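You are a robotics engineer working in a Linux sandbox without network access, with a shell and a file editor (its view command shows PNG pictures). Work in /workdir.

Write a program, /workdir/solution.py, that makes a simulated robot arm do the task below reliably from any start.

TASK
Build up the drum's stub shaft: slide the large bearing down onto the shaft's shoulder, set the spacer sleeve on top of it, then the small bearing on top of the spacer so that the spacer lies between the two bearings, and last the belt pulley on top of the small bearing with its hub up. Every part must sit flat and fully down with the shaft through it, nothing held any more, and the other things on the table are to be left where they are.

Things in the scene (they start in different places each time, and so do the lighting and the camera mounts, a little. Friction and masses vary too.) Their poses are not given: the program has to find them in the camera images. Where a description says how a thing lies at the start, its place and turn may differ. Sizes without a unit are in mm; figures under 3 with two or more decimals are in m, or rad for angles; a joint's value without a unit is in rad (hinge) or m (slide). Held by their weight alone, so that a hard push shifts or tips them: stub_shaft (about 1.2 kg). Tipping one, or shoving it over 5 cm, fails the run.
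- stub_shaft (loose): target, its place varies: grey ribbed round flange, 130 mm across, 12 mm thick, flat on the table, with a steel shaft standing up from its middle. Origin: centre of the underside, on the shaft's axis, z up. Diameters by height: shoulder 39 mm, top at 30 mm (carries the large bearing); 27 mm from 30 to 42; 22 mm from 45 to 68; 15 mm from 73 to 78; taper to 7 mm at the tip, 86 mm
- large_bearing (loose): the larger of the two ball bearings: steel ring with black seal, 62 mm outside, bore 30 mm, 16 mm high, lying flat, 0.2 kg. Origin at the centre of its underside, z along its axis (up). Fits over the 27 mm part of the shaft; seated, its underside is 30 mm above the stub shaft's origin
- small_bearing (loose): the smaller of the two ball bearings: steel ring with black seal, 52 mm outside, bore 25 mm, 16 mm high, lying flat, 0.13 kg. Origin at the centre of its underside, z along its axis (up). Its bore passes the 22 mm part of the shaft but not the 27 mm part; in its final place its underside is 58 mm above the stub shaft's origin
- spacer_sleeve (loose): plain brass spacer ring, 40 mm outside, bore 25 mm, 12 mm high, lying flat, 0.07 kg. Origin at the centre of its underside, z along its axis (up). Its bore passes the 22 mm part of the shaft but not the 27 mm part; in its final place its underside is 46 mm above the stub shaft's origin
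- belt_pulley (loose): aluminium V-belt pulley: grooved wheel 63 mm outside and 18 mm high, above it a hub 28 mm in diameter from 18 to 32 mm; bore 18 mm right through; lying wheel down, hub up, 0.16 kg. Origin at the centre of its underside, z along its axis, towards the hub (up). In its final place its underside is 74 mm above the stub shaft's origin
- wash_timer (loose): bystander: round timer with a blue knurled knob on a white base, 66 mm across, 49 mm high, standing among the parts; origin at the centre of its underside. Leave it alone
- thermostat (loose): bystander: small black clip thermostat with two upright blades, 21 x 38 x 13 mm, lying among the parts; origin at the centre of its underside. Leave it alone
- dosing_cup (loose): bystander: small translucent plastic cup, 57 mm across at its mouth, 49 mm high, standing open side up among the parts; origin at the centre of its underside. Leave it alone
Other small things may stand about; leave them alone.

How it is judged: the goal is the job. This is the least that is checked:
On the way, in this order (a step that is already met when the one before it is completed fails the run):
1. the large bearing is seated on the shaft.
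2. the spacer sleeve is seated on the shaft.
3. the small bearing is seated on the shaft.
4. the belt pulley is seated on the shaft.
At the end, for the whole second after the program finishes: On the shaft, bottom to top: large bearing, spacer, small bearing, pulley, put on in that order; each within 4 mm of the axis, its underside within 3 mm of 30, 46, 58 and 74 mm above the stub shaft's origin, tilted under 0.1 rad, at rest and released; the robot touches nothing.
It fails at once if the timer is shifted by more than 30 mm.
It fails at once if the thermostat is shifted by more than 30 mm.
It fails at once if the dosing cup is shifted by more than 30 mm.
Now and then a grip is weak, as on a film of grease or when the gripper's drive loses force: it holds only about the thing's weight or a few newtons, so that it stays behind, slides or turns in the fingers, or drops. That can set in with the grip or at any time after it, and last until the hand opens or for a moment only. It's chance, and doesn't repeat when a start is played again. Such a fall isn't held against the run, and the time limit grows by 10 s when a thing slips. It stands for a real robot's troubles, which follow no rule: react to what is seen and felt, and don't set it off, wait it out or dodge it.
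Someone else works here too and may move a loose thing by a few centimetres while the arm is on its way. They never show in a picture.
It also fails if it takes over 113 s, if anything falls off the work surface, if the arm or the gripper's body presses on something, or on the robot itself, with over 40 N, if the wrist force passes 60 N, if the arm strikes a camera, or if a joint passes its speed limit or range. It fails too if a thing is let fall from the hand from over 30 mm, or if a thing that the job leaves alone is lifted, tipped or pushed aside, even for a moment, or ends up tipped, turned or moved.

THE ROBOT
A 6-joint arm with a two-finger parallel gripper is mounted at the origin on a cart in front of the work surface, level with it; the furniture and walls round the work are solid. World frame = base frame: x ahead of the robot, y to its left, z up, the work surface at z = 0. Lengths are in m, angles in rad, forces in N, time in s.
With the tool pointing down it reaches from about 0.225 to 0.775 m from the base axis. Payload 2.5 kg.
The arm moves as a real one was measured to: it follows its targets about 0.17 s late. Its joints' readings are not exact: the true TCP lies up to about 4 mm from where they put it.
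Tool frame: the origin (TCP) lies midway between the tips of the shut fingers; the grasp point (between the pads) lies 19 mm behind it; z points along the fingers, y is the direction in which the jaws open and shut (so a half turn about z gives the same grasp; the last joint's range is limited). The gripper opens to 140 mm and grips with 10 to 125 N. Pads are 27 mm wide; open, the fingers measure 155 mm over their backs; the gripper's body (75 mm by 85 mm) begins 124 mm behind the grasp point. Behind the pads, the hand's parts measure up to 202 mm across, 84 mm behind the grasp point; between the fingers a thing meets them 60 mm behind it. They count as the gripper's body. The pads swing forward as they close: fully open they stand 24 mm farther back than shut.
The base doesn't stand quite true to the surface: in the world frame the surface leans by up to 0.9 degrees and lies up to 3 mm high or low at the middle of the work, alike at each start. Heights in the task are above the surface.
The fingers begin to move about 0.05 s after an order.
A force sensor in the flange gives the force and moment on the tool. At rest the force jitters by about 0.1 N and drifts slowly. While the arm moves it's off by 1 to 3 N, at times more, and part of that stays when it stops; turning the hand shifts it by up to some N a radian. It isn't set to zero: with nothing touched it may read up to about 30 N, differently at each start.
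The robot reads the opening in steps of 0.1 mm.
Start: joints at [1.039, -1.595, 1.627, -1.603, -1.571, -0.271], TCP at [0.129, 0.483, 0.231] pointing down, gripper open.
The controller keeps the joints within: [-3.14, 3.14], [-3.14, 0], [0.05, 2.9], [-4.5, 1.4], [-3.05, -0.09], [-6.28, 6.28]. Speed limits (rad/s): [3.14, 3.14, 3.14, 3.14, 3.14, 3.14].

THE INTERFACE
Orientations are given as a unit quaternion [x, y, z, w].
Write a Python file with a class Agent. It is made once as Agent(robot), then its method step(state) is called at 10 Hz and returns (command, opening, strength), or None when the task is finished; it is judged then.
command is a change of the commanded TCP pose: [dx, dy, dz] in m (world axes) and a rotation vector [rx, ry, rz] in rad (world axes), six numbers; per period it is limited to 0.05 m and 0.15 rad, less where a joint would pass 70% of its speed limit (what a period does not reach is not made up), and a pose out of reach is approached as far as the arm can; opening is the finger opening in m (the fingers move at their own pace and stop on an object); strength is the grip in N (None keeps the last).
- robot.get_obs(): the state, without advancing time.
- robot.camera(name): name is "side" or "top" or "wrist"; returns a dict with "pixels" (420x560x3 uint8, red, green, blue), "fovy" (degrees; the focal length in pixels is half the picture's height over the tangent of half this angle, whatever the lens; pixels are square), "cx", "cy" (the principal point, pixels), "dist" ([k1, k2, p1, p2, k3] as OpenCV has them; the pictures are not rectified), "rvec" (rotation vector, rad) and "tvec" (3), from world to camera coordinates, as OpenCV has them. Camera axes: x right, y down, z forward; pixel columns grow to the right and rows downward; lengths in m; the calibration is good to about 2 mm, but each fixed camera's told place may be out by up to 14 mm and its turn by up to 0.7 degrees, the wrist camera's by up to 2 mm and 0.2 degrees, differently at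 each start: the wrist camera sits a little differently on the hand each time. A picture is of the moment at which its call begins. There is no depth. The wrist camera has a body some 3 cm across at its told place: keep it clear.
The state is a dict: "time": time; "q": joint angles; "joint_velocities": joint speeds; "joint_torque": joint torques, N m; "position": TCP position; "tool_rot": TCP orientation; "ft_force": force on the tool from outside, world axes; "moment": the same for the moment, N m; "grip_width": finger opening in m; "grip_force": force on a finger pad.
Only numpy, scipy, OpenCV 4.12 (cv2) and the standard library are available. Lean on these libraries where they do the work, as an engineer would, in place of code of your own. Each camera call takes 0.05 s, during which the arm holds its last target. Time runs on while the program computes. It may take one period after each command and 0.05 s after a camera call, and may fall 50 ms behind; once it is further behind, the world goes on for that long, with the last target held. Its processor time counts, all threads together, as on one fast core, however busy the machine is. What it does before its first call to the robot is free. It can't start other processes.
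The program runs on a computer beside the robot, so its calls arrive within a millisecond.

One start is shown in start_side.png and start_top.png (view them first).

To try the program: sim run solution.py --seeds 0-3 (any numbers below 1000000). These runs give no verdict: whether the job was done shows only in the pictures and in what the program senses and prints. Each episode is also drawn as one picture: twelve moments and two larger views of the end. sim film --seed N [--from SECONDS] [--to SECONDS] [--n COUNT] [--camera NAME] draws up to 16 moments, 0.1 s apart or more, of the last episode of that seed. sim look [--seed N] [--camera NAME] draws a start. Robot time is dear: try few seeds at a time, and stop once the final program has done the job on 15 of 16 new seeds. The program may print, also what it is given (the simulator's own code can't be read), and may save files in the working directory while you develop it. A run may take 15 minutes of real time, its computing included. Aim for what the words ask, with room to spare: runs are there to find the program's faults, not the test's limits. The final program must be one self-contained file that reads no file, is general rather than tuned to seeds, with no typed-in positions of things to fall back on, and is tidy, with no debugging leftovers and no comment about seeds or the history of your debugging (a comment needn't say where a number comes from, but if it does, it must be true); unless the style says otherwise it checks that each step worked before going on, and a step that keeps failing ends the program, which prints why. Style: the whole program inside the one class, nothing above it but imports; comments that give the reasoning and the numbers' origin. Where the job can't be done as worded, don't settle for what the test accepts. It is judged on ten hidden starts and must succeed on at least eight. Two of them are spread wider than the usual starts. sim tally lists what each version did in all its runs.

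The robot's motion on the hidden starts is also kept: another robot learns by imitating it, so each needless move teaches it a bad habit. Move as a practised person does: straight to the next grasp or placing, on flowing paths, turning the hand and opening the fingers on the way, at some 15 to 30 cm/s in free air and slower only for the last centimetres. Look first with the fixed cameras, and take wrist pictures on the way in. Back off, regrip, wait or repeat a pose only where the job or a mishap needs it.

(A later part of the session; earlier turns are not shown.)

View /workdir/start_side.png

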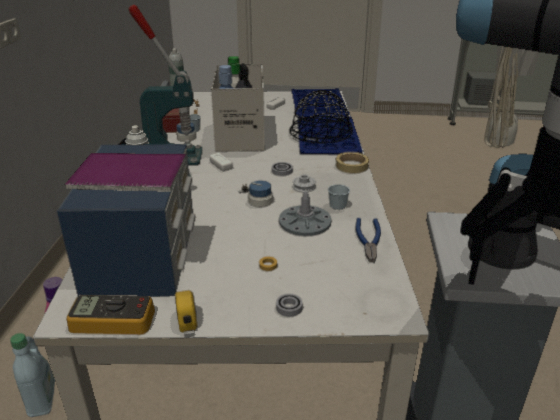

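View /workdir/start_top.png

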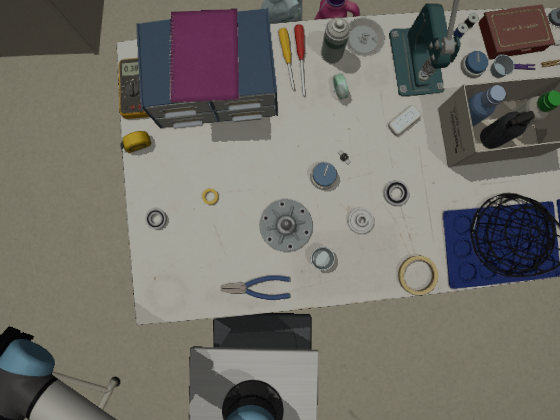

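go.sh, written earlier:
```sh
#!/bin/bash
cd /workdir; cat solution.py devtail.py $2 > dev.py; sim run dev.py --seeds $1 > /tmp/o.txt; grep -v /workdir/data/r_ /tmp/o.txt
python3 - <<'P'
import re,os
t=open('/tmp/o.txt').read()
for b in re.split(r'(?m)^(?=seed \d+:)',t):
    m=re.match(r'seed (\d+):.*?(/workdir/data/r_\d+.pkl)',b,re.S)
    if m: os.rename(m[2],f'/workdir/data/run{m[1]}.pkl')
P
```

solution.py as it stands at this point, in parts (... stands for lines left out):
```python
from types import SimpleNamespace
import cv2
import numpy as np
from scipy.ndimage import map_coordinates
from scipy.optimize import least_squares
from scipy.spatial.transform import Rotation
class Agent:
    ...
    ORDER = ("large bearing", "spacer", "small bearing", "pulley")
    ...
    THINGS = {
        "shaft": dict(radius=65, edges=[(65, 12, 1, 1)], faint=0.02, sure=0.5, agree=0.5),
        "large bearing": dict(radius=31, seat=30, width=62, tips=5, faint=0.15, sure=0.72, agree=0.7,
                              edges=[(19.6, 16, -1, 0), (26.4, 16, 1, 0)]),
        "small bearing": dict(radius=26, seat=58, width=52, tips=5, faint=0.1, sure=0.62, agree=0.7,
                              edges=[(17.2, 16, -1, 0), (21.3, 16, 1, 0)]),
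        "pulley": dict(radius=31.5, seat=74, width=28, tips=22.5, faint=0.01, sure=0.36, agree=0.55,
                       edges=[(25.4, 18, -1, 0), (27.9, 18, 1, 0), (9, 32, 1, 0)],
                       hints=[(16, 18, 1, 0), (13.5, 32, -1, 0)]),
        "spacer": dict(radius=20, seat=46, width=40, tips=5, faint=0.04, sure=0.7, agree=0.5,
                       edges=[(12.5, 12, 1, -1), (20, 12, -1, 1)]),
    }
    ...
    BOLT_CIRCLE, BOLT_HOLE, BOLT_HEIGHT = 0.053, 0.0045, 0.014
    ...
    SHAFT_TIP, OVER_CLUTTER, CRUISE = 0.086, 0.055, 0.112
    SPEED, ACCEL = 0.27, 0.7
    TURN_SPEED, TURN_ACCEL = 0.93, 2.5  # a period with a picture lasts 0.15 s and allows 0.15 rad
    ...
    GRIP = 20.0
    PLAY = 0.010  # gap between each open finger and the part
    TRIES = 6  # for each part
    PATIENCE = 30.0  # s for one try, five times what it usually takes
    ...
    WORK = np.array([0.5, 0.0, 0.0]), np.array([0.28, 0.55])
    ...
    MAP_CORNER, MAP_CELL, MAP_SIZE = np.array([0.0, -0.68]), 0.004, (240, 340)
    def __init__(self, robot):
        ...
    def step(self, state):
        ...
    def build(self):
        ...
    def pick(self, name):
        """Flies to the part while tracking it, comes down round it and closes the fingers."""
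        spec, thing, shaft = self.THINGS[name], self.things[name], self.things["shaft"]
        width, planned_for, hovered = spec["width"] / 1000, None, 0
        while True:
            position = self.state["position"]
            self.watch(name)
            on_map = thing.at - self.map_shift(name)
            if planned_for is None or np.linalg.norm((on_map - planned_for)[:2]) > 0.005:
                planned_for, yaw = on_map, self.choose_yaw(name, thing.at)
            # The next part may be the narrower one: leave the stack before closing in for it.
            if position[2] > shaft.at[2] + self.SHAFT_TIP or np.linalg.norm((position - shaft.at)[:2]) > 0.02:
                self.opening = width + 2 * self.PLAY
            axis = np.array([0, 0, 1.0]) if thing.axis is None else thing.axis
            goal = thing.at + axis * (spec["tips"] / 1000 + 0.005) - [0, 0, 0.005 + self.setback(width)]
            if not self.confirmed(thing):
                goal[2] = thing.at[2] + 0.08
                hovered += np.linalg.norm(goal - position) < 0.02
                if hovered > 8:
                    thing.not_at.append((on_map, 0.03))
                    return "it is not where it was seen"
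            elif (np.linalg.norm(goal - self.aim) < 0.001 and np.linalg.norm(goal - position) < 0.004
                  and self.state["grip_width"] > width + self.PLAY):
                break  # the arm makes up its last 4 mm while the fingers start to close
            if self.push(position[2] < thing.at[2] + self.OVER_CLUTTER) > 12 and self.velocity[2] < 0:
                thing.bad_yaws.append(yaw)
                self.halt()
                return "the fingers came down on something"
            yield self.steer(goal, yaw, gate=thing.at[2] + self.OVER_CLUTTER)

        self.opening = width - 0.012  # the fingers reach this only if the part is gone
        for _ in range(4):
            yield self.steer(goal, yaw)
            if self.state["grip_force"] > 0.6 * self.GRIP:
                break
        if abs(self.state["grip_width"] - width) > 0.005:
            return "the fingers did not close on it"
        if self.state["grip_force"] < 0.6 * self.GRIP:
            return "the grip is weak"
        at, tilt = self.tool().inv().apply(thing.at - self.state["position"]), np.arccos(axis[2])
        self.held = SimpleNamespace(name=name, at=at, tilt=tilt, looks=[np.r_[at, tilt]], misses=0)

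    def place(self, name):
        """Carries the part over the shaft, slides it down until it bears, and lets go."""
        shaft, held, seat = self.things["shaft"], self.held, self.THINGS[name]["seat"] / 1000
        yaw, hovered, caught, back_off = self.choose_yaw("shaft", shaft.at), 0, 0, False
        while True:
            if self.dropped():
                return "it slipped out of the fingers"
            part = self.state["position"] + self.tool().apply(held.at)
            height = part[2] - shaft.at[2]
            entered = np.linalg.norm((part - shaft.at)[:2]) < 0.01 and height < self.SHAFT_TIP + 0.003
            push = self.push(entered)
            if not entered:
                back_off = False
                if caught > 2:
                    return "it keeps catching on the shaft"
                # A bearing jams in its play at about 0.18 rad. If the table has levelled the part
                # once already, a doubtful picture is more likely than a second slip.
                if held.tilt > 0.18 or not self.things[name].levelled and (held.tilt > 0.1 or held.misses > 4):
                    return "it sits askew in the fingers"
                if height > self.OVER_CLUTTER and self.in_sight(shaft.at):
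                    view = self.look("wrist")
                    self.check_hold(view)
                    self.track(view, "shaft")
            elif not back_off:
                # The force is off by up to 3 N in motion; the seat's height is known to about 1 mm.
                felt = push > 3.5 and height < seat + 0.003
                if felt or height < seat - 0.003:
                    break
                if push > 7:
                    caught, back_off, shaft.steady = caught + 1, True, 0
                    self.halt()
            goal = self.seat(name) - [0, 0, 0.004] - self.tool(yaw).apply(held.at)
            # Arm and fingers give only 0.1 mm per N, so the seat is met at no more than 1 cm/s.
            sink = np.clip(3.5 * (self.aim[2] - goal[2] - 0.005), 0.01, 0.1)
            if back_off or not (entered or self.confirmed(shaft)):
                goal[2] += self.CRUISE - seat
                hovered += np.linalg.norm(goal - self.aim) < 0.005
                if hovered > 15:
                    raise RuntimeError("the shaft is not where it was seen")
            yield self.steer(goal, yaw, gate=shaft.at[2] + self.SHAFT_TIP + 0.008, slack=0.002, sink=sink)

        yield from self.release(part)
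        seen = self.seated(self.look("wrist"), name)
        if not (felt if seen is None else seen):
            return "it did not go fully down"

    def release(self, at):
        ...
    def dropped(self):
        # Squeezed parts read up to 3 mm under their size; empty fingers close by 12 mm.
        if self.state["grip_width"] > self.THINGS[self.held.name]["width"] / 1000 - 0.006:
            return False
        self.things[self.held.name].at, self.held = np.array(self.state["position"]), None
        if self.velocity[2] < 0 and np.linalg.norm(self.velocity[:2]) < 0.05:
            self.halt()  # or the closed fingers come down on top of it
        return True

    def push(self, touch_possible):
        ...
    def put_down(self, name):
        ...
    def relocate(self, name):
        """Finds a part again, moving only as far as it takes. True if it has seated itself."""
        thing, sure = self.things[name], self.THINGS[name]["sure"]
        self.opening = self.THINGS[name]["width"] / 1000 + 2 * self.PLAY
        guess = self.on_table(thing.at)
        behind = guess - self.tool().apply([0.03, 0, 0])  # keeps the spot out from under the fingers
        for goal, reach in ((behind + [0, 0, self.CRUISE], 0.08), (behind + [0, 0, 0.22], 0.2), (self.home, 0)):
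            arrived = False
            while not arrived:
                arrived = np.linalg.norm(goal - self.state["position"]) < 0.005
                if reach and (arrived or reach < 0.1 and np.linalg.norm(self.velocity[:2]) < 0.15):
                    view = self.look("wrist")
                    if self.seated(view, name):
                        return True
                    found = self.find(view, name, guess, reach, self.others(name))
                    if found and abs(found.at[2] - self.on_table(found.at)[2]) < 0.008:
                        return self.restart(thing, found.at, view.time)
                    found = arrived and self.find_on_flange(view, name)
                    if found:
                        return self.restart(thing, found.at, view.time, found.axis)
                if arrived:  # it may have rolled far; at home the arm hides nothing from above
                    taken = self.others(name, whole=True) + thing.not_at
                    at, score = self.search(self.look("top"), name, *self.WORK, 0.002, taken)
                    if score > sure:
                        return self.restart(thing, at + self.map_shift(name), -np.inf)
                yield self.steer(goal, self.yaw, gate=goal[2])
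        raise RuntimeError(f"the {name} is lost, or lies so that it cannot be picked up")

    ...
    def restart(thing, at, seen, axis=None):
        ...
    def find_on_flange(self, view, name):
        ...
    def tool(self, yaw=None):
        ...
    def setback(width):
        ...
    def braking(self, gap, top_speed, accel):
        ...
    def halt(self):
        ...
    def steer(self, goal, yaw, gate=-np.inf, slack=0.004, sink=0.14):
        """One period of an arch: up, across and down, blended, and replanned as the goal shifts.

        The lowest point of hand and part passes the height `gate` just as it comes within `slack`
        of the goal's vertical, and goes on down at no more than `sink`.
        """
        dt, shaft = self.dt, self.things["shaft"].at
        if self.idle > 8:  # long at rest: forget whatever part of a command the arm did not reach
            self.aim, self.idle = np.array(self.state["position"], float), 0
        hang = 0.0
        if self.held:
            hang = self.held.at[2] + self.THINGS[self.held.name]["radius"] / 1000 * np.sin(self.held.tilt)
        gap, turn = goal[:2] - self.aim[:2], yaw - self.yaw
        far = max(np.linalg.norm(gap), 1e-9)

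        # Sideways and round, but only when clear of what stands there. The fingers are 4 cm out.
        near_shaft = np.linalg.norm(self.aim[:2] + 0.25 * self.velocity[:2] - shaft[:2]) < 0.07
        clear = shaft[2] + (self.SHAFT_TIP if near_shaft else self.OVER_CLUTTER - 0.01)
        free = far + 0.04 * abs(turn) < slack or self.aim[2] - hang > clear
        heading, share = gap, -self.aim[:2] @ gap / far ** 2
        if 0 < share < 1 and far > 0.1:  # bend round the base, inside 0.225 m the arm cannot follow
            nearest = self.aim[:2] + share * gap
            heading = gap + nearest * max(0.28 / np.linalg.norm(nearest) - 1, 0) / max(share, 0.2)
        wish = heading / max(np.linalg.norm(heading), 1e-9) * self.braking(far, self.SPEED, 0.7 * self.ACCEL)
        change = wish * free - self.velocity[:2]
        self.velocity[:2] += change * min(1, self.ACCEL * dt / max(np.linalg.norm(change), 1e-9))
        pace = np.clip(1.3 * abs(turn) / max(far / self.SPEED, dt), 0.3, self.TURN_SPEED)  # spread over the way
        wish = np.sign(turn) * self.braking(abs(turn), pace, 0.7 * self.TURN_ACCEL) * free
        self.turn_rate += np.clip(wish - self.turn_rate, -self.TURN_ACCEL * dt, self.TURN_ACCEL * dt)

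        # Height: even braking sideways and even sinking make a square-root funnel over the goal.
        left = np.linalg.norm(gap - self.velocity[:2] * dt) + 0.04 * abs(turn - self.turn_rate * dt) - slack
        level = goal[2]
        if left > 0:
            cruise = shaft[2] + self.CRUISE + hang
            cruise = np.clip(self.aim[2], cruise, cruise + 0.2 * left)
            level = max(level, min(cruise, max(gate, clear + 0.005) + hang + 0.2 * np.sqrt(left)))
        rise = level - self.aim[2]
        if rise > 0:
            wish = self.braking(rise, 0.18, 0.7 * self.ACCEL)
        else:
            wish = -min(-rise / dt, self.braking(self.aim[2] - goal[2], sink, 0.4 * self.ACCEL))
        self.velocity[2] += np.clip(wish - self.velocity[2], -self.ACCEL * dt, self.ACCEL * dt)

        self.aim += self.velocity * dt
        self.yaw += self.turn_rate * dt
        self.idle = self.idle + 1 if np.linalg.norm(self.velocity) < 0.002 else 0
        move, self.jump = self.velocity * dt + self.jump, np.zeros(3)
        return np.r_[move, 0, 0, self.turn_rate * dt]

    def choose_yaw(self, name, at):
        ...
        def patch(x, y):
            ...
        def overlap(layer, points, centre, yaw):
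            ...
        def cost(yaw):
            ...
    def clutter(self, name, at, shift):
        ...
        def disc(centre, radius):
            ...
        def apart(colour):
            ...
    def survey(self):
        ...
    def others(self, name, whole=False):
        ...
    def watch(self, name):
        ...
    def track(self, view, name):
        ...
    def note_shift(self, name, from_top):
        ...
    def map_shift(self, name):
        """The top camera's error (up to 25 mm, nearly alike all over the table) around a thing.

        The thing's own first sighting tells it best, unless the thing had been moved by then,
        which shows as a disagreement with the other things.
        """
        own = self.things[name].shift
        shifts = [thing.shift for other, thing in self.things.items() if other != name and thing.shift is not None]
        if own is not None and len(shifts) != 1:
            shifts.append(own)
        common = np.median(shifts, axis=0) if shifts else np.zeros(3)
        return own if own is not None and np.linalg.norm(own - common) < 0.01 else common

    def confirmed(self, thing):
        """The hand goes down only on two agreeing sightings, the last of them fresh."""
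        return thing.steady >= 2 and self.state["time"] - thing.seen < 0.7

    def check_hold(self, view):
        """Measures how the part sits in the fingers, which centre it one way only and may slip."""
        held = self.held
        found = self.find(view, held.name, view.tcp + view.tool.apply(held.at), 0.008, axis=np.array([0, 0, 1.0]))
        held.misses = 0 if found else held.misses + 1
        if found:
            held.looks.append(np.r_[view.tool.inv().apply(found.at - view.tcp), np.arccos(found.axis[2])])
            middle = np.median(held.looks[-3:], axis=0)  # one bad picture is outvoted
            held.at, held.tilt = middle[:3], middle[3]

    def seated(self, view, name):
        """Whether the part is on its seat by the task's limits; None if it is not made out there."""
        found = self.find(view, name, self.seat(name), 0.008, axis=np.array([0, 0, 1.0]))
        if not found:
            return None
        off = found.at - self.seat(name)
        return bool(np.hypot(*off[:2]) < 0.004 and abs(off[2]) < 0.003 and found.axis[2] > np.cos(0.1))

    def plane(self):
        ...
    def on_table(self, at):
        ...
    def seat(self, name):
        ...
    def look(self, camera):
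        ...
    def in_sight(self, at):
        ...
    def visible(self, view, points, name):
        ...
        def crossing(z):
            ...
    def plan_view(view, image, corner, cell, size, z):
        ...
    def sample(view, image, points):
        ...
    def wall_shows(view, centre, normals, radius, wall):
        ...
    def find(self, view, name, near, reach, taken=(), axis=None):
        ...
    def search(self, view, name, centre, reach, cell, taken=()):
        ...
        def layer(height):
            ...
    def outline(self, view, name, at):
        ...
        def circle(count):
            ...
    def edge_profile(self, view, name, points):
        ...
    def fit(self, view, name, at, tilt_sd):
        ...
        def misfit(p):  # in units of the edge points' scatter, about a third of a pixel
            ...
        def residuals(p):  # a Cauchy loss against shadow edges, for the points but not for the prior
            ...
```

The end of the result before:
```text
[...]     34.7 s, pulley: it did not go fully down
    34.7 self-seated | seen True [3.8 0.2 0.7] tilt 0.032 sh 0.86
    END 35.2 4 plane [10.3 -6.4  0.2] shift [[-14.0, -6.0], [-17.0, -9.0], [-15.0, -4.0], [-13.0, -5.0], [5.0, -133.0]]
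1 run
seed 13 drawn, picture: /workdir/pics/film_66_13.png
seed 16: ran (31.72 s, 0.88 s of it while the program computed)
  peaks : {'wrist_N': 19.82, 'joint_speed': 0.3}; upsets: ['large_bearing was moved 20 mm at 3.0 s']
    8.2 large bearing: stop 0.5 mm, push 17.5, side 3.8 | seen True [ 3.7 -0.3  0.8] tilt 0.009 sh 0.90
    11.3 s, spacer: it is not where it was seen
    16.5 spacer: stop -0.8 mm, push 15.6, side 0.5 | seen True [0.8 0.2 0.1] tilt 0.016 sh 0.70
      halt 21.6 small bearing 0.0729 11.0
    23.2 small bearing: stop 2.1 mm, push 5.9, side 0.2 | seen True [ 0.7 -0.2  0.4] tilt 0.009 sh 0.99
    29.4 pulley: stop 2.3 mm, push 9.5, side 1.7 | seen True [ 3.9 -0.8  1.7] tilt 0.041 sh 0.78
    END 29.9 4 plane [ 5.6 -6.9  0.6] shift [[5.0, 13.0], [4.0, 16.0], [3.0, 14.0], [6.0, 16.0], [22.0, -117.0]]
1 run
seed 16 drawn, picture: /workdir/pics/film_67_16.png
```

```bash
cd /workdir; python3 - <<'E'
s=open('solution.py').read()
def rep(a,b):
    global s
    assert a in s,a
    s=s.replace(a,b)
rep('''        # Squeezed parts read up to 3 mm under their size; empty fingers close by 12 mm.
        if self.state["grip_width"] > self.THINGS[self.held.name]["width"] / 1000 - 0.006:
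            return False
''','''        """Squeezed parts read up to 3 mm under their size; empty fingers close 12 mm and go slack."""
        width = self.THINGS[self.held.name]["width"] / 1000
        if self.state["grip_width"] > width - 0.006 or self.state["grip_force"] > 0.5 * self.GRIP:
            return False
''')
rep('''                    if score > sure:
''','''                    if score > sure:
                        if thing.shift is None:  # never seen up close: the survey was mistaken
                            thing.mapped = at
''')
rep('''        """Whether the part is on its seat by the task's limits; None if it is not made out there."""
''','''        """Whether the part lies flat on its seat; None if it is not made out there."""
''')
rep('''        off = found.at - self.seat(name)
        return bool(np.hypot(*off[:2]) < 0.004 and abs(off[2]) < 0.003 and found.axis[2] > np.cos(0.1))
''','''        # Height and tilt are the task's limits. This near the axis the shaft must be in the bore,
        # which leaves at most 1.5 mm; the rest allows for the flange having slid a little.
        off = found.at - self.seat(name)
        return bool(np.hypot(*off[:2]) < 0.007 and abs(off[2]) < 0.003 and np.hypot(*found.axis[:2]) < 0.1)
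''')
rep("np.arccos(found.axis[2])","np.hypot(*found.axis[:2])")
rep("np.arccos(axis[2])","np.hypot(*axis[:2])")
rep("/ 1000 * np.sin(self.held.tilt)","/ 1000 * self.held.tilt")
rep("- thing.seen < 0.7","- thing.seen < 1.2")
rep('''                hovered += np.linalg.norm(goal - self.aim) < 0.005
                if hovered > 15:
''','''                if hovered > 4:  # the part itself may hide too many bolt holes: look past it
                    goal -= self.tool(yaw).apply([0.05, 0, 0])
                hovered += np.linalg.norm(goal - self.aim) < 0.005
                if hovered > 15:
''')
rep("(up to 25 mm, nearly","(up to 3 cm, nearly")
open('solution.py','w').write(s)
E
cat > inj.py <<'E'

_B2=Agent
class Agent(_B2):
    """Test only: flange not seen from straight above; sudden wrong beliefs; a drop on the way down."""
    did=set()
    def track(s,view,name):
        if name=='shaft' and s.held and s.held.name=='large bearing':
            x=s.tool().inv().apply(s.things['shaft'].at-view.tcp)[0]
            if x<.02 or np.linalg.norm(s.velocity[:2])>.2: return
        super().track(view,name)
        t=s.things[name];key=(name,len(s.done))
        if key in(('shaft',1),('small bearing',2)) and key not in s.did and np.linalg.norm((t.at-view.tcp)[:2])<.04:
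            s.did.add(key);t.at=t.at+[.03,.025,0];print('  belief jump',key)
    def step(s,st):
        r=super().step(st)
        if r and s.held and s.held.name=='small bearing' and 'd' not in s.did and st['position'][2]<.088 and np.linalg.norm((st['position']-s.things['shaft'].at)[:2])<.01:
            s.did.add('d');print('  drop at',st['position'][2]);return r[0],st['grip_width']+.004,r[2]
        return r
E
./go.sh 17-18 inj.py
```

```text
seed 17: ran (32.28 s, 1.08 s of it while the program computed)
  peaks : {'wrist_N': 30.32, 'joint_speed': 0.29}
    9.1 large bearing: stop 0.6 mm, push 10.1, side 0.4 | seen True [ 0.4 -0.   0.8] tilt 0.014 sh 0.93
      belief jump ('shaft', 1)
    16.5 spacer: stop -0.3 mm, push 9.9, side 0.8 | seen True [ 0.4 -0.1 -0.1] tilt 0.021 sh 0.76
      belief jump ('small bearing', 2)
      drop at 0.08008540222582156
    23.1 small bearing: stop 0.2 mm, push 11.4, side 0.6 | seen True [ 1.  -0.1  1. ] tilt 0.017 sh 1.00
    25.7 s, pulley: it slipped out of the fingers
    29.7 pulley: stop -0.4 mm, push 11.4, side 0.5 | seen True [ 1.6 -0.5  1.5] tilt 0.037 sh 0.88
    END 30.3 4 plane [ 4.4 -9.5  0.5] shift [[14.0, -6.0], [14.0, -6.0], [13.0, -5.0], [11.0, -8.0], [14.0, -7.0]]
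seed 18: ran (31.49 s, 0.74 s of it while the program computed)
  peaks : {'wrist_N': 29.5, 'joint_speed': 0.28}; upsets: ['large_bearing was moved 35 mm at 3.1 s']
    9.7 large bearing: stop 0.6 mm, push 9.6, side 0.4 | seen True [ 0.5 -0.   0.9] tilt 0.013 sh 0.92
      belief jump ('shaft', 1)
    15.7 spacer: stop -0.1 mm, push 9.3, side 0.7 | seen True [ 0.3 -0.  -0.3] tilt 0.029 sh 0.68
      belief jump ('small bearing', 2)
      drop at 0.07905899970414747
    24.4 small bearing: stop 0.1 mm, push 9.8, side 0.4 | seen True [ 0.7 -0.2  0.4] tilt 0.005 sh 0.99
    29.2 pulley: stop 0.4 mm, push 5.5, side 0.2 | seen True [ 1.4 -0.2  2.5] tilt 0.045 sh 0.83
    END 29.8 4 plane [ 4.5 -8.8  0.2] shift [[-8.0, -6.0], [-7.0, -10.0], [-6.0, -9.0], [-8.0, -13.0], [-8.0, -8.0]]
2 run
seed 17 drawn, picture: /workdir/pics/film_69_17.png
```

```bash
cd /workdir; sed -n 84,290p solution.py; awk 'length>120' solution.py; python3 -m pyflakes solution.py 2>&1 | head; wc -l solution.py; grep -n -i -E "seed|debug|test" solution.py
```

```text
        except RuntimeError as reason:
            print(f"Stopped at {state['time']:.1f} s: {reason}")
            return None

    # ------------------------------------------------------------------ the job

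    def build(self):
        self.aim = np.array(self.state["position"], float)  # the commanded TCP, ahead of the arm
        self.home = self.aim.copy()
        tool_x = self.tool().apply([1, 0, 0])
        self.yaw = np.arctan2(tool_x[1], tool_x[0])
        self.opening = self.state["grip_width"]
        self.survey()
        for name in self.ORDER:
            for _ in range(self.TRIES):
                self.deadline = self.state["time"] + self.PATIENCE
                trouble = (yield from self.pick(name)) or (yield from self.place(name))
                if not trouble:
                    break
                print(f"{self.state['time']:.1f} s, {name}: {trouble}")
                if self.held:
                    yield from self.put_down(name)
                if (yield from self.relocate(name)):
                    break
            else:
                raise RuntimeError(f"the {name} failed {self.TRIES} times; last, {trouble}")
            self.done.append(name)
        self.deadline = np.inf
        goal = np.r_[self.aim[:2], self.things["shaft"].at[2] + 0.135]  # 3 cm over the pulley's hub
        while abs(goal[2] - self.aim[2]) > 0.001:
            yield self.steer(goal, self.yaw)

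    def pick(self, name):
        """Flies to the part while tracking it, comes down round it and closes the fingers."""
        spec, thing, shaft = self.THINGS[name], self.things[name], self.things["shaft"]
        width, planned_for, hovered = spec["width"] / 1000, None, 0
        while True:
            position = self.state["position"]
            self.watch(name)
            on_map = thing.at - self.map_shift(name)
            if planned_for is None or np.linalg.norm((on_map - planned_for)[:2]) > 0.005:
                planned_for, yaw = on_map, self.choose_yaw(name, thing.at)
            # The next part may be the narrower one: leave the stack before closing in for it.
            if position[2] > shaft.at[2] + self.SHAFT_TIP or np.linalg.norm((position - shaft.at)[:2]) > 0.02:
                self.opening = width + 2 * self.PLAY
            axis = np.array([0, 0, 1.0]) if thing.axis is None else thing.axis
            goal = thing.at + axis * (spec["tips"] / 1000 + 0.005) - [0, 0, 0.005 + self.setback(width)]
            if not self.confirmed(thing):
                goal[2] = thing.at[2] + 0.08
                hovered += np.linalg.norm(goal - position) < 0.02
                if hovered > 8:
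                    thing.not_at.append((on_map, 0.03))
                    return "it is not where it was seen"
            elif (np.linalg.norm(goal - self.aim) < 0.001 and np.linalg.norm(goal - position) < 0.004
                  and self.state["grip_width"] > width + self.PLAY):
                break  # the arm makes up its last 4 mm while the fingers start to close
            if self.push(position[2] < thing.at[2] + self.OVER_CLUTTER) > 12 and self.velocity[2] < 0:
                thing.bad_yaws.append(yaw)
                self.halt()
                return "the fingers came down on something"
            yield self.steer(goal, yaw, gate=thing.at[2] + self.OVER_CLUTTER)

        self.opening = width - 0.012  # the fingers reach this only if the part is gone
        for _ in range(4):
            yield self.steer(goal, yaw)
            if self.state["grip_force"] > 0.6 * self.GRIP:
                break
        if abs(self.state["grip_width"] - width) > 0.005:
            return "the fingers did not close on it"
        if self.state["grip_force"] < 0.6 * self.GRIP:
            return "the grip is weak"
        at, tilt = self.tool().inv().apply(thing.at - self.state["position"]), np.hypot(*axis[:2])
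        self.held = SimpleNamespace(name=name, at=at, tilt=tilt, looks=[np.r_[at, tilt]], misses=0)

    def place(self, name):
        """Carries the part over the shaft, slides it down until it bears, and lets go."""
        shaft, held, seat = self.things["shaft"], self.held, self.THINGS[name]["seat"] / 1000
        yaw, hovered, caught, back_off = self.choose_yaw("shaft", shaft.at), 0, 0, False
        while True:
            if self.dropped():
                return "it slipped out of the fingers"
            part = self.state["position"] + self.tool().apply(held.at)
            height = part[2] - shaft.at[2]
            entered = np.linalg.norm((part - shaft.at)[:2]) < 0.01 and height < self.SHAFT_TIP + 0.003
            push = self.push(entered)
            if not entered:
                back_off = False
                if caught > 2:
                    return "it keeps catching on the shaft"
                # A bearing jams in its play at about 0.18 rad. If the table has levelled the part
                # once already, a doubtful picture is more likely than a second slip.
                if held.tilt > 0.18 or not self.things[name].levelled and (held.tilt > 0.1 or held.misses > 4):
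                    return "it sits askew in the fingers"
                if height > self.OVER_CLUTTER and self.in_sight(shaft.at):
                    view = self.look("wrist")
                    self.check_hold(view)
                    self.track(view, "shaft")
            elif not back_off:
                # The force is off by up to 3 N in motion; the seat's height is known to about 1 mm.
                felt = push > 3.5 and height < seat + 0.003
                if felt or height < seat - 0.003:
                    break
                if push > 7:
                    caught, back_off, shaft.steady = caught + 1, True, 0
                    self.halt()
            goal = self.seat(name) - [0, 0, 0.004] - self.tool(yaw).apply(held.at)
            # Arm and fingers give only 0.1 mm per N, so the seat is met at no more than 1 cm/s.
            sink = np.clip(3.5 * (self.aim[2] - goal[2] - 0.005), 0.01, 0.1)
            if back_off or not (entered or self.confirmed(shaft)):
                goal[2] += self.CRUISE - seat
                if hovered > 4:  # the part itself may hide too many bolt holes: look past it
                    goal -= self.tool(yaw).apply([0.05, 0, 0])
                hovered += np.linalg.norm(goal - self.aim) < 0.005
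                if hovered > 15:
                    raise RuntimeError("the shaft is not where it was seen")
            yield self.steer(goal, yaw, gate=shaft.at[2] + self.SHAFT_TIP + 0.008, slack=0.002, sink=sink)

        yield from self.release(part)
        seen = self.seated(self.look("wrist"), name)
        if not (felt if seen is None else seen):
            return "it did not go fully down"

    def release(self, at):
        name, self.held = self.held.name, None
        width = self.THINGS[name]["width"] / 1000
        self.things[name].at, self.opening = at, width + 2 * self.PLAY
        self.halt()
        goal = self.aim.copy()
        while self.state["grip_width"] < width + 0.004:
            yield self.steer(goal, self.yaw)

    def dropped(self):
        """Squeezed parts read up to 3 mm under their size; empty fingers close 12 mm and go slack."""
        width = self.THINGS[self.held.name]["width"] / 1000
        if self.state["grip_width"] > width - 0.006 or self.state["grip_force"] > 0.5 * self.GRIP:
            return False
        self.things[self.held.name].at, self.held = np.array(self.state["position"]), None
        if self.velocity[2] < 0 and np.linalg.norm(self.velocity[:2]) < 0.05:
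            self.halt()  # or the closed fingers come down on top of it
        return True

    def push(self, touch_possible):
        """Upward force on the tool, counted from its last readings in free air."""
        if not touch_possible or not self.forces:
            self.forces = self.forces[-6:] + [self.state["ft_force"][2]]
        return self.state["ft_force"][2] - np.median(self.forces)

    # ------------------------------------------------------------------ mishaps

    def put_down(self, name):
        """Sets a badly held part back in its first place, where the table levels it."""
        spot = self.on_table(self.things[name].mapped + self.map_shift(name))
        yaw = self.choose_yaw(name, spot)
        goal = spot + [0, 0, self.THINGS[name]["tips"] / 1000]
        while np.linalg.norm(goal - self.state["position"]) > 0.002:
            if self.dropped():
                return
            above = self.aim[2] - goal[2]
            if self.push(above < 0.04 and self.velocity[2] <= 0) > 10:
                break
            # A tilted part hangs low by up to its radius, so the last 4 cm go slowly.
            yield self.steer(goal, yaw, gate=spot[2] + 0.08, sink=np.clip(3 * (above - 0.03), 0.025, 0.14))
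        self.things[name].levelled = True
        yield from self.release(spot)

    def relocate(self, name):
        """Finds a part again, moving only as far as it takes. True if it has seated itself."""
        thing, sure = self.things[name], self.THINGS[name]["sure"]
        self.opening = self.THINGS[name]["width"] / 1000 + 2 * self.PLAY
        guess = self.on_table(thing.at)
        behind = guess - self.tool().apply([0.03, 0, 0])  # keeps the spot out from under the fingers
        for goal, reach in ((behind + [0, 0, self.CRUISE], 0.08), (behind + [0, 0, 0.22], 0.2), (self.home, 0)):
            arrived = False
            while not arrived:
                arrived = np.linalg.norm(goal - self.state["position"]) < 0.005
                if reach and (arrived or reach < 0.1 and np.linalg.norm(self.velocity[:2]) < 0.15):
                    view = self.look("wrist")
                    if self.seated(view, name):
                        return True
                    found = self.find(view, name, guess, reach, self.others(name))
                    if found and abs(found.at[2] - self.on_table(found.at)[2]) < 0.008:
                        return self.restart(thing, found.at, view.time)
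                    found = arrived and self.find_on_flange(view, name)
                    if found:
                        return self.restart(thing, found.at, view.time, found.axis)
                if arrived:  # it may have rolled far; at home the arm hides nothing from above
                    taken = self.others(name, whole=True) + thing.not_at
                    at, score = self.search(self.look("top"), name, *self.WORK, 0.002, taken)
                    if score > sure:
                        if thing.shift is None:  # never seen up close: the survey was mistaken
                            thing.mapped = at
                        return self.restart(thing, at + self.map_shift(name), -np.inf)
                yield self.steer(goal, self.yaw, gate=goal[2])
        raise RuntimeError(f"the {name} is lost, or lies so that it cannot be picked up")

    @staticmethod
    def restart(thing, at, seen, axis=None):
        if not 0.225 < np.hypot(*at[:2]) < 0.775:
            raise RuntimeError("a part has come to lie out of reach")
        thing.at, thing.axis, thing.seen, thing.weight, thing.steady = at, axis, seen, 0.0, 1
        return False

    def find_on_flange(self, view, name):
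        """Looks for a part that hangs on the shaft, or leans outwards on the flange or its ribs."""
        shaft, seat, up = self.things["shaft"].at, self.seat(name), np.array([0, 0, 1.0])
        guesses = [(seat + up * rise, up, 0.01) for rise in (0.008, 0.02)]
        for angle in np.arange(8) * np.pi / 4:
776 solution.py
```

```bash
cd /workdir; python3 - <<'E'
s=open('solution.py').read()
def rep(a,b):
    global s
    assert a in s,a
    s=s.replace(a,b)
rep('''            axis = np.array([0, 0, 1.0]) if thing.axis''','''            # The grip centres 5 mm above the tips, on the part's own axis in case it leans.
            axis = np.array([0, 0, 1.0]) if thing.axis''')
rep('''        seen = self.seated(self.look("wrist"), name)
''','''        # Touch tells the height better than the picture, whose depth can be 2 mm out.
        seen = self.seated(self.look("wrist"), name, 0.005 if felt else 0.003)
''')
rep("def seated(self, view, name):","def seated(self, view, name, leeway=0.003):")
rep("abs(off[2]) < 0.003 and","abs(off[2]) < leeway and")
rep("# Height and tilt are the task's limits. This near","# 3 mm and 0.1 rad are the task's limits. This near")
open('solution.py','w').write(s)
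E
sim run solution.py --seeds 1000-1007 | sed 's/(forces smoothed[^)]*)//'
```

```text
seed 1000: ran (24.29 s, 0.34 s of it while the program computed)
  peaks : {'wrist_N': 13.58, 'joint_speed': 0.25}; upsets: ['large_bearing was moved 30 mm at 2.3 s']
seed 1001: ran (26.91 s, 0.36 s of it while the program computed)
  peaks : {'wrist_N': 19.74, 'joint_speed': 0.32}; upsets: ['large_bearing was moved 31 mm at 3.2 s']
seed 1002: ran (28.25 s, 0.35 s of it while the program computed)
  peaks : {'wrist_N': 9.65, 'joint_speed': 0.26}
seed 1003: ran (26.66 s, 0.41 s of it while the program computed)
  peaks : {'wrist_N': 13.52, 'joint_speed': 0.29}; upsets: ['large_bearing was moved 34 mm at 2.6 s']
  printed:
    21.1 s, pulley: it slipped out of the fingers
seed 1004: ran (25.26 s, 0.36 s of it while the program computed)
  peaks : {'wrist_N': 15.63, 'joint_speed': 0.27}; upsets: ['large_bearing was moved 32 mm at 2.4 s']
seed 1005: ran (27.76 s, 0.36 s of it while the program computed)
  peaks : {'wrist_N': 17.23, 'joint_speed': 0.28}
seed 1006: ran (25.76 s, 0.36 s of it while the program computed)
  peaks : {'wrist_N': 15.88, 'joint_speed': 0.19}; upsets: ['large_bearing was moved 27 mm at 2.0 s']
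  printed:
    4.2 s, large bearing: it slipped out of the fingers
seed 1007: ran (27.88 s, 0.33 s of it while the program computed)
  peaks : {'wrist_N': 18.02, 'joint_speed': 0.3}; upsets: ['large_bearing was moved 19 mm at 3.3 s']
seed 1000 drawn, picture: /workdir/pics/film_77_1000.png
seed 1001 drawn, picture: /workdir/pics/film_77_1001.png
seed 1002 drawn, picture: /workdir/pics/film_77_1002.png
seed 1003 drawn, picture: /workdir/pics/film_77_1003.png
seed 1004 drawn, picture: /workdir/pics/film_77_1004.png
seed 1005 drawn, picture: /workdir/pics/film_77_1005.png
seed 1006 drawn, picture: /workdir/pics/film_77_1006.png
seed 1007 drawn, picture: /workdir/pics/film_77_1007.png
8 run
```

```bash
cd /workdir; sim run solution.py --seeds 1008-1015 | sed 's/(forces smoothed[^)]*)//' | grep -v drawn; python3 - <<'E'
import cv2,glob,numpy as np
W=[];T=[]
for s in range(1000,1016):
    im=cv2.imread(glob.glob(f'/workdir/pics/film_*_{s}.png')[0])
    w=cv2.resize(im[675+110:675+350,180:420],(210,210),interpolation=cv2.INTER_AREA);side=cv2.resize(im[450+70:450+190,900+85:900+205],(210,210),interpolation=cv2.INTER_CUBIC)
    cv2.putText(w,str(s),(3,16),0,.55,(0,0,255),2);W.append(np.hstack([w,side]))
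cv2.imwrite('m.png',np.vstack([np.hstack(W[i:i+4]) for i in range(0,16,4)]))
E
```

View /workdir/m.png

```text
seed 1008: ran (27.07 s, 0.37 s of it while the program computed)
  peaks : {'wrist_N': 13.57, 'joint_speed': 0.32}; upsets: ['large_bearing was moved 19 mm at 2.5 s']
seed 1009: ran (28.77 s, 0.37 s of it while the program computed)
  peaks : {'wrist_N': 17.24, 'joint_speed': 0.22}; upsets: ['large_bearing was moved 32 mm at 1.8 s']
  printed:
    3.9 s, large bearing: it slipped out of the fingers
seed 1010: ran (29.56 s, 0.36 s of it while the program computed)
  peaks : {'wrist_N': 16.5, 'joint_speed': 0.21}
  printed:
    16.4 s, small bearing: it slipped out of the fingers
seed 1011: ran (26.33 s, 0.38 s of it while the program computed)
  peaks : {'wrist_N': 12.36, 'joint_speed': 0.26}; upsets: ['large_bearing was moved 32 mm at 3.1 s']
seed 1012: ran (31.56 s, 0.36 s of it while the program computed)
  peaks : {'wrist_N': 19.61, 'joint_speed': 0.28}
seed 1013: ran (26.45 s, 0.35 s of it while the program computed)
  peaks : {'wrist_N': 16.06, 'joint_speed': 0.25}; upsets: ['large_bearing was moved 30 mm at 3.2 s']
seed 1014: ran (27.36 s, 0.36 s of it while the program computed)
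  peaks : {'wrist_N': 30.42, 'joint_speed': 0.19}
seed 1015: ran (24.89 s, 0.34 s of it while the program computed)
  peaks : {'wrist_N': 16.87, 'joint_speed': 0.25}; upsets: ['large_bearing was moved 29 mm at 1.6 s']
8 run
```

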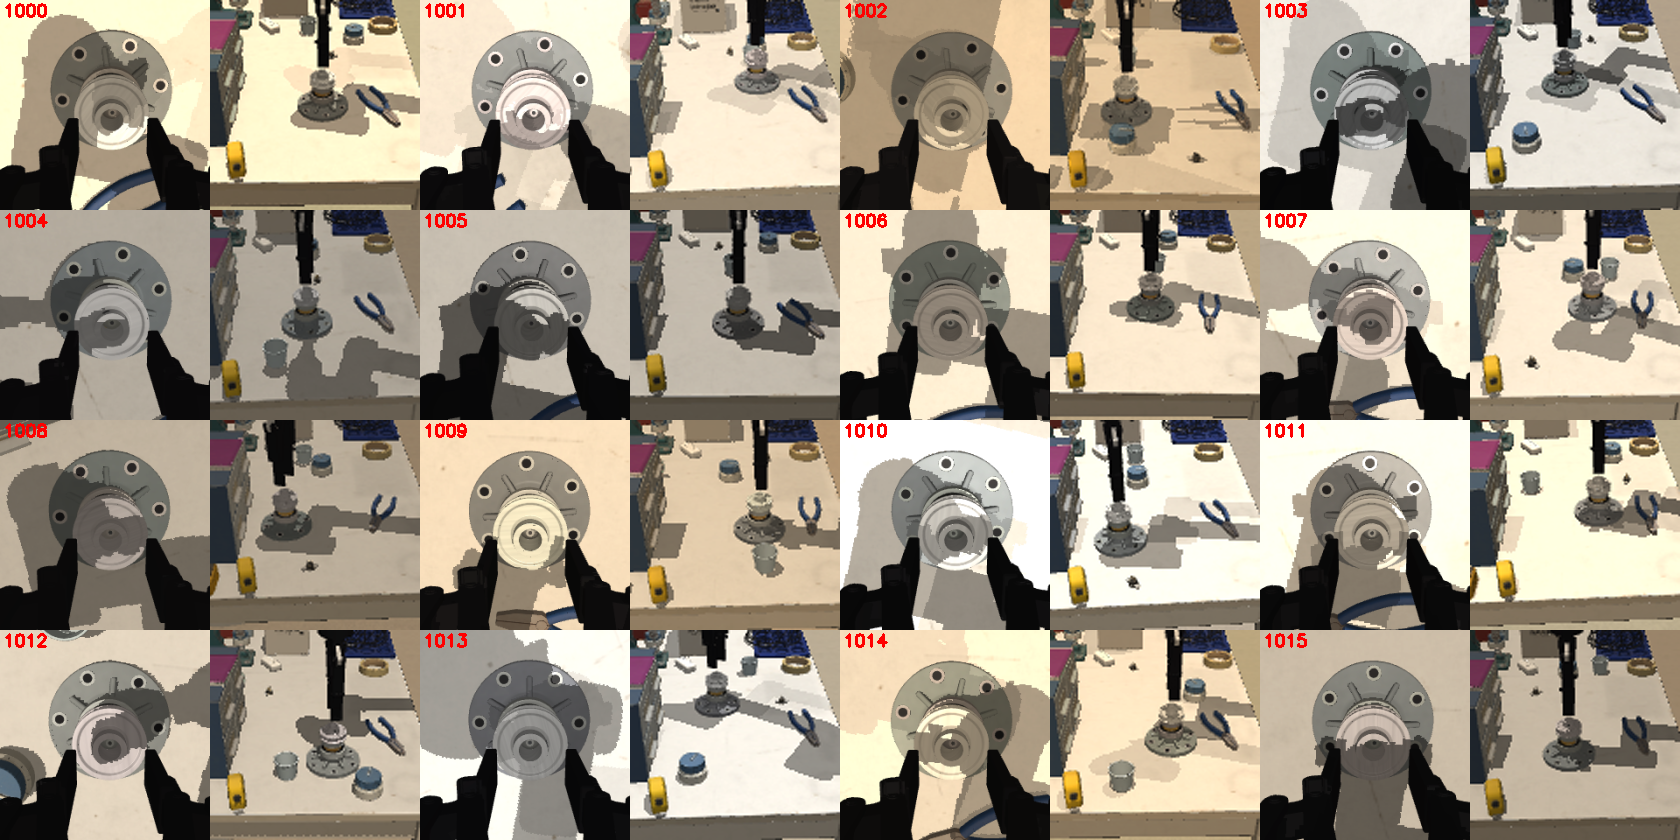

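```bash
cd /workdir; python3 - <<'E'
import subprocess,cv2,glob,numpy as np
o=[]
for s in range(1000,1016):
    r=subprocess.run(f'sim film --seed {s} --from 0 --to 0.1 --n 1 --camera top',shell=True,capture_output=True,text=True)
    a=cv2.imread(r.stdout.split()[-1]);a=a[:,:a.shape[0]*4//3];a=cv2.resize(a,(600,450),interpolation=cv2.INTER_AREA)
    b=cv2.imread(glob.glob(f'pics/film_*_{s}.png')[0])[675:,600:]
    d=cv2.absdiff(cv2.GaussianBlur(a,None,1),cv2.GaussianBlur(b,None,1)).max(-1)>30
    v=(a*.75).astype('u1');v[d]=v[d]*.4+np.array([0,0,150]);v=np.ascontiguousarray(v[80:360,110:530]);cv2.putText(v,str(s),(3,16),0,.55,(255,255,0),2);o.append(v)
cv2.imwrite('m.png',np.vstack([np.hstack(o[i:i+4]) for i in range(0,16,4)]))
E
sim tally | tail -8
```

View /workdir/m.png

```text
version 14, dev.py: 4 runs, on seeds 4-7; peak wrist force 26 N, highest fall 58 mm, largest shift of a thing to be left alone 22 mm
version 15, dev.py: 8 runs, on seeds 4-11; peak wrist force 22 N, highest fall 0 mm, largest shift of a thing to be left alone 0 mm
version 16, dev.py: 4 runs, on seeds 4-7; peak wrist force 48 N, highest fall 61 mm, largest shift of a thing to be left alone 24 mm
version 17, dev.py: 4 runs, on seeds 20-23; peak wrist force 18 N, highest fall 0 mm, largest shift of a thing to be left alone 0 mm
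version 18, dev.py: 4 runs, on seeds 12-15; peak wrist force 17 N, highest fall 0 mm, largest shift of a thing to be left alone 0 mm
version 19, dev.py: 2 runs, on seeds 13,16; peak wrist force 20 N, highest fall 0 mm, largest shift of a thing to be left alone 0 mm
version 20, dev.py: 2 runs, on seeds 17-18; peak wrist force 30 N, highest fall 5 mm, largest shift of a thing to be left alone 0 mm
version 21, solution.py as it stands: 16 runs, on seeds 1000-1015; peak wrist force 30 N, highest fall 0 mm, largest shift of a thing to be left alone 0 mm
```

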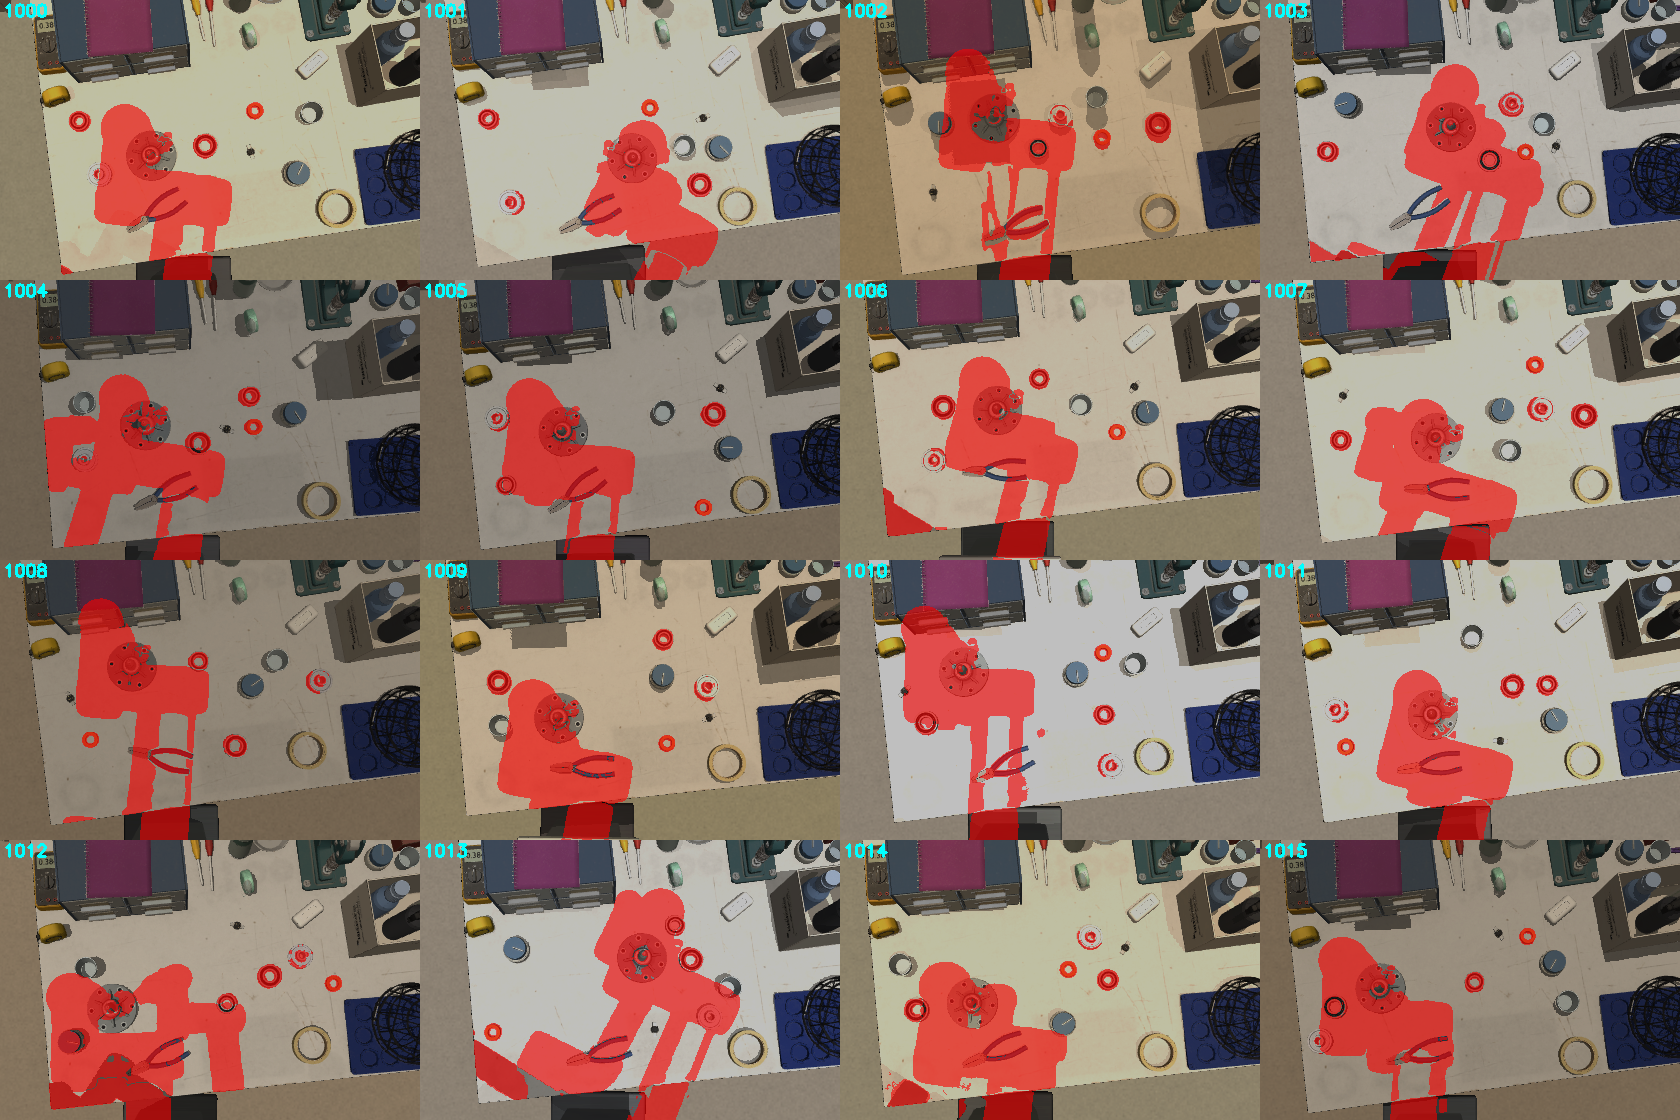

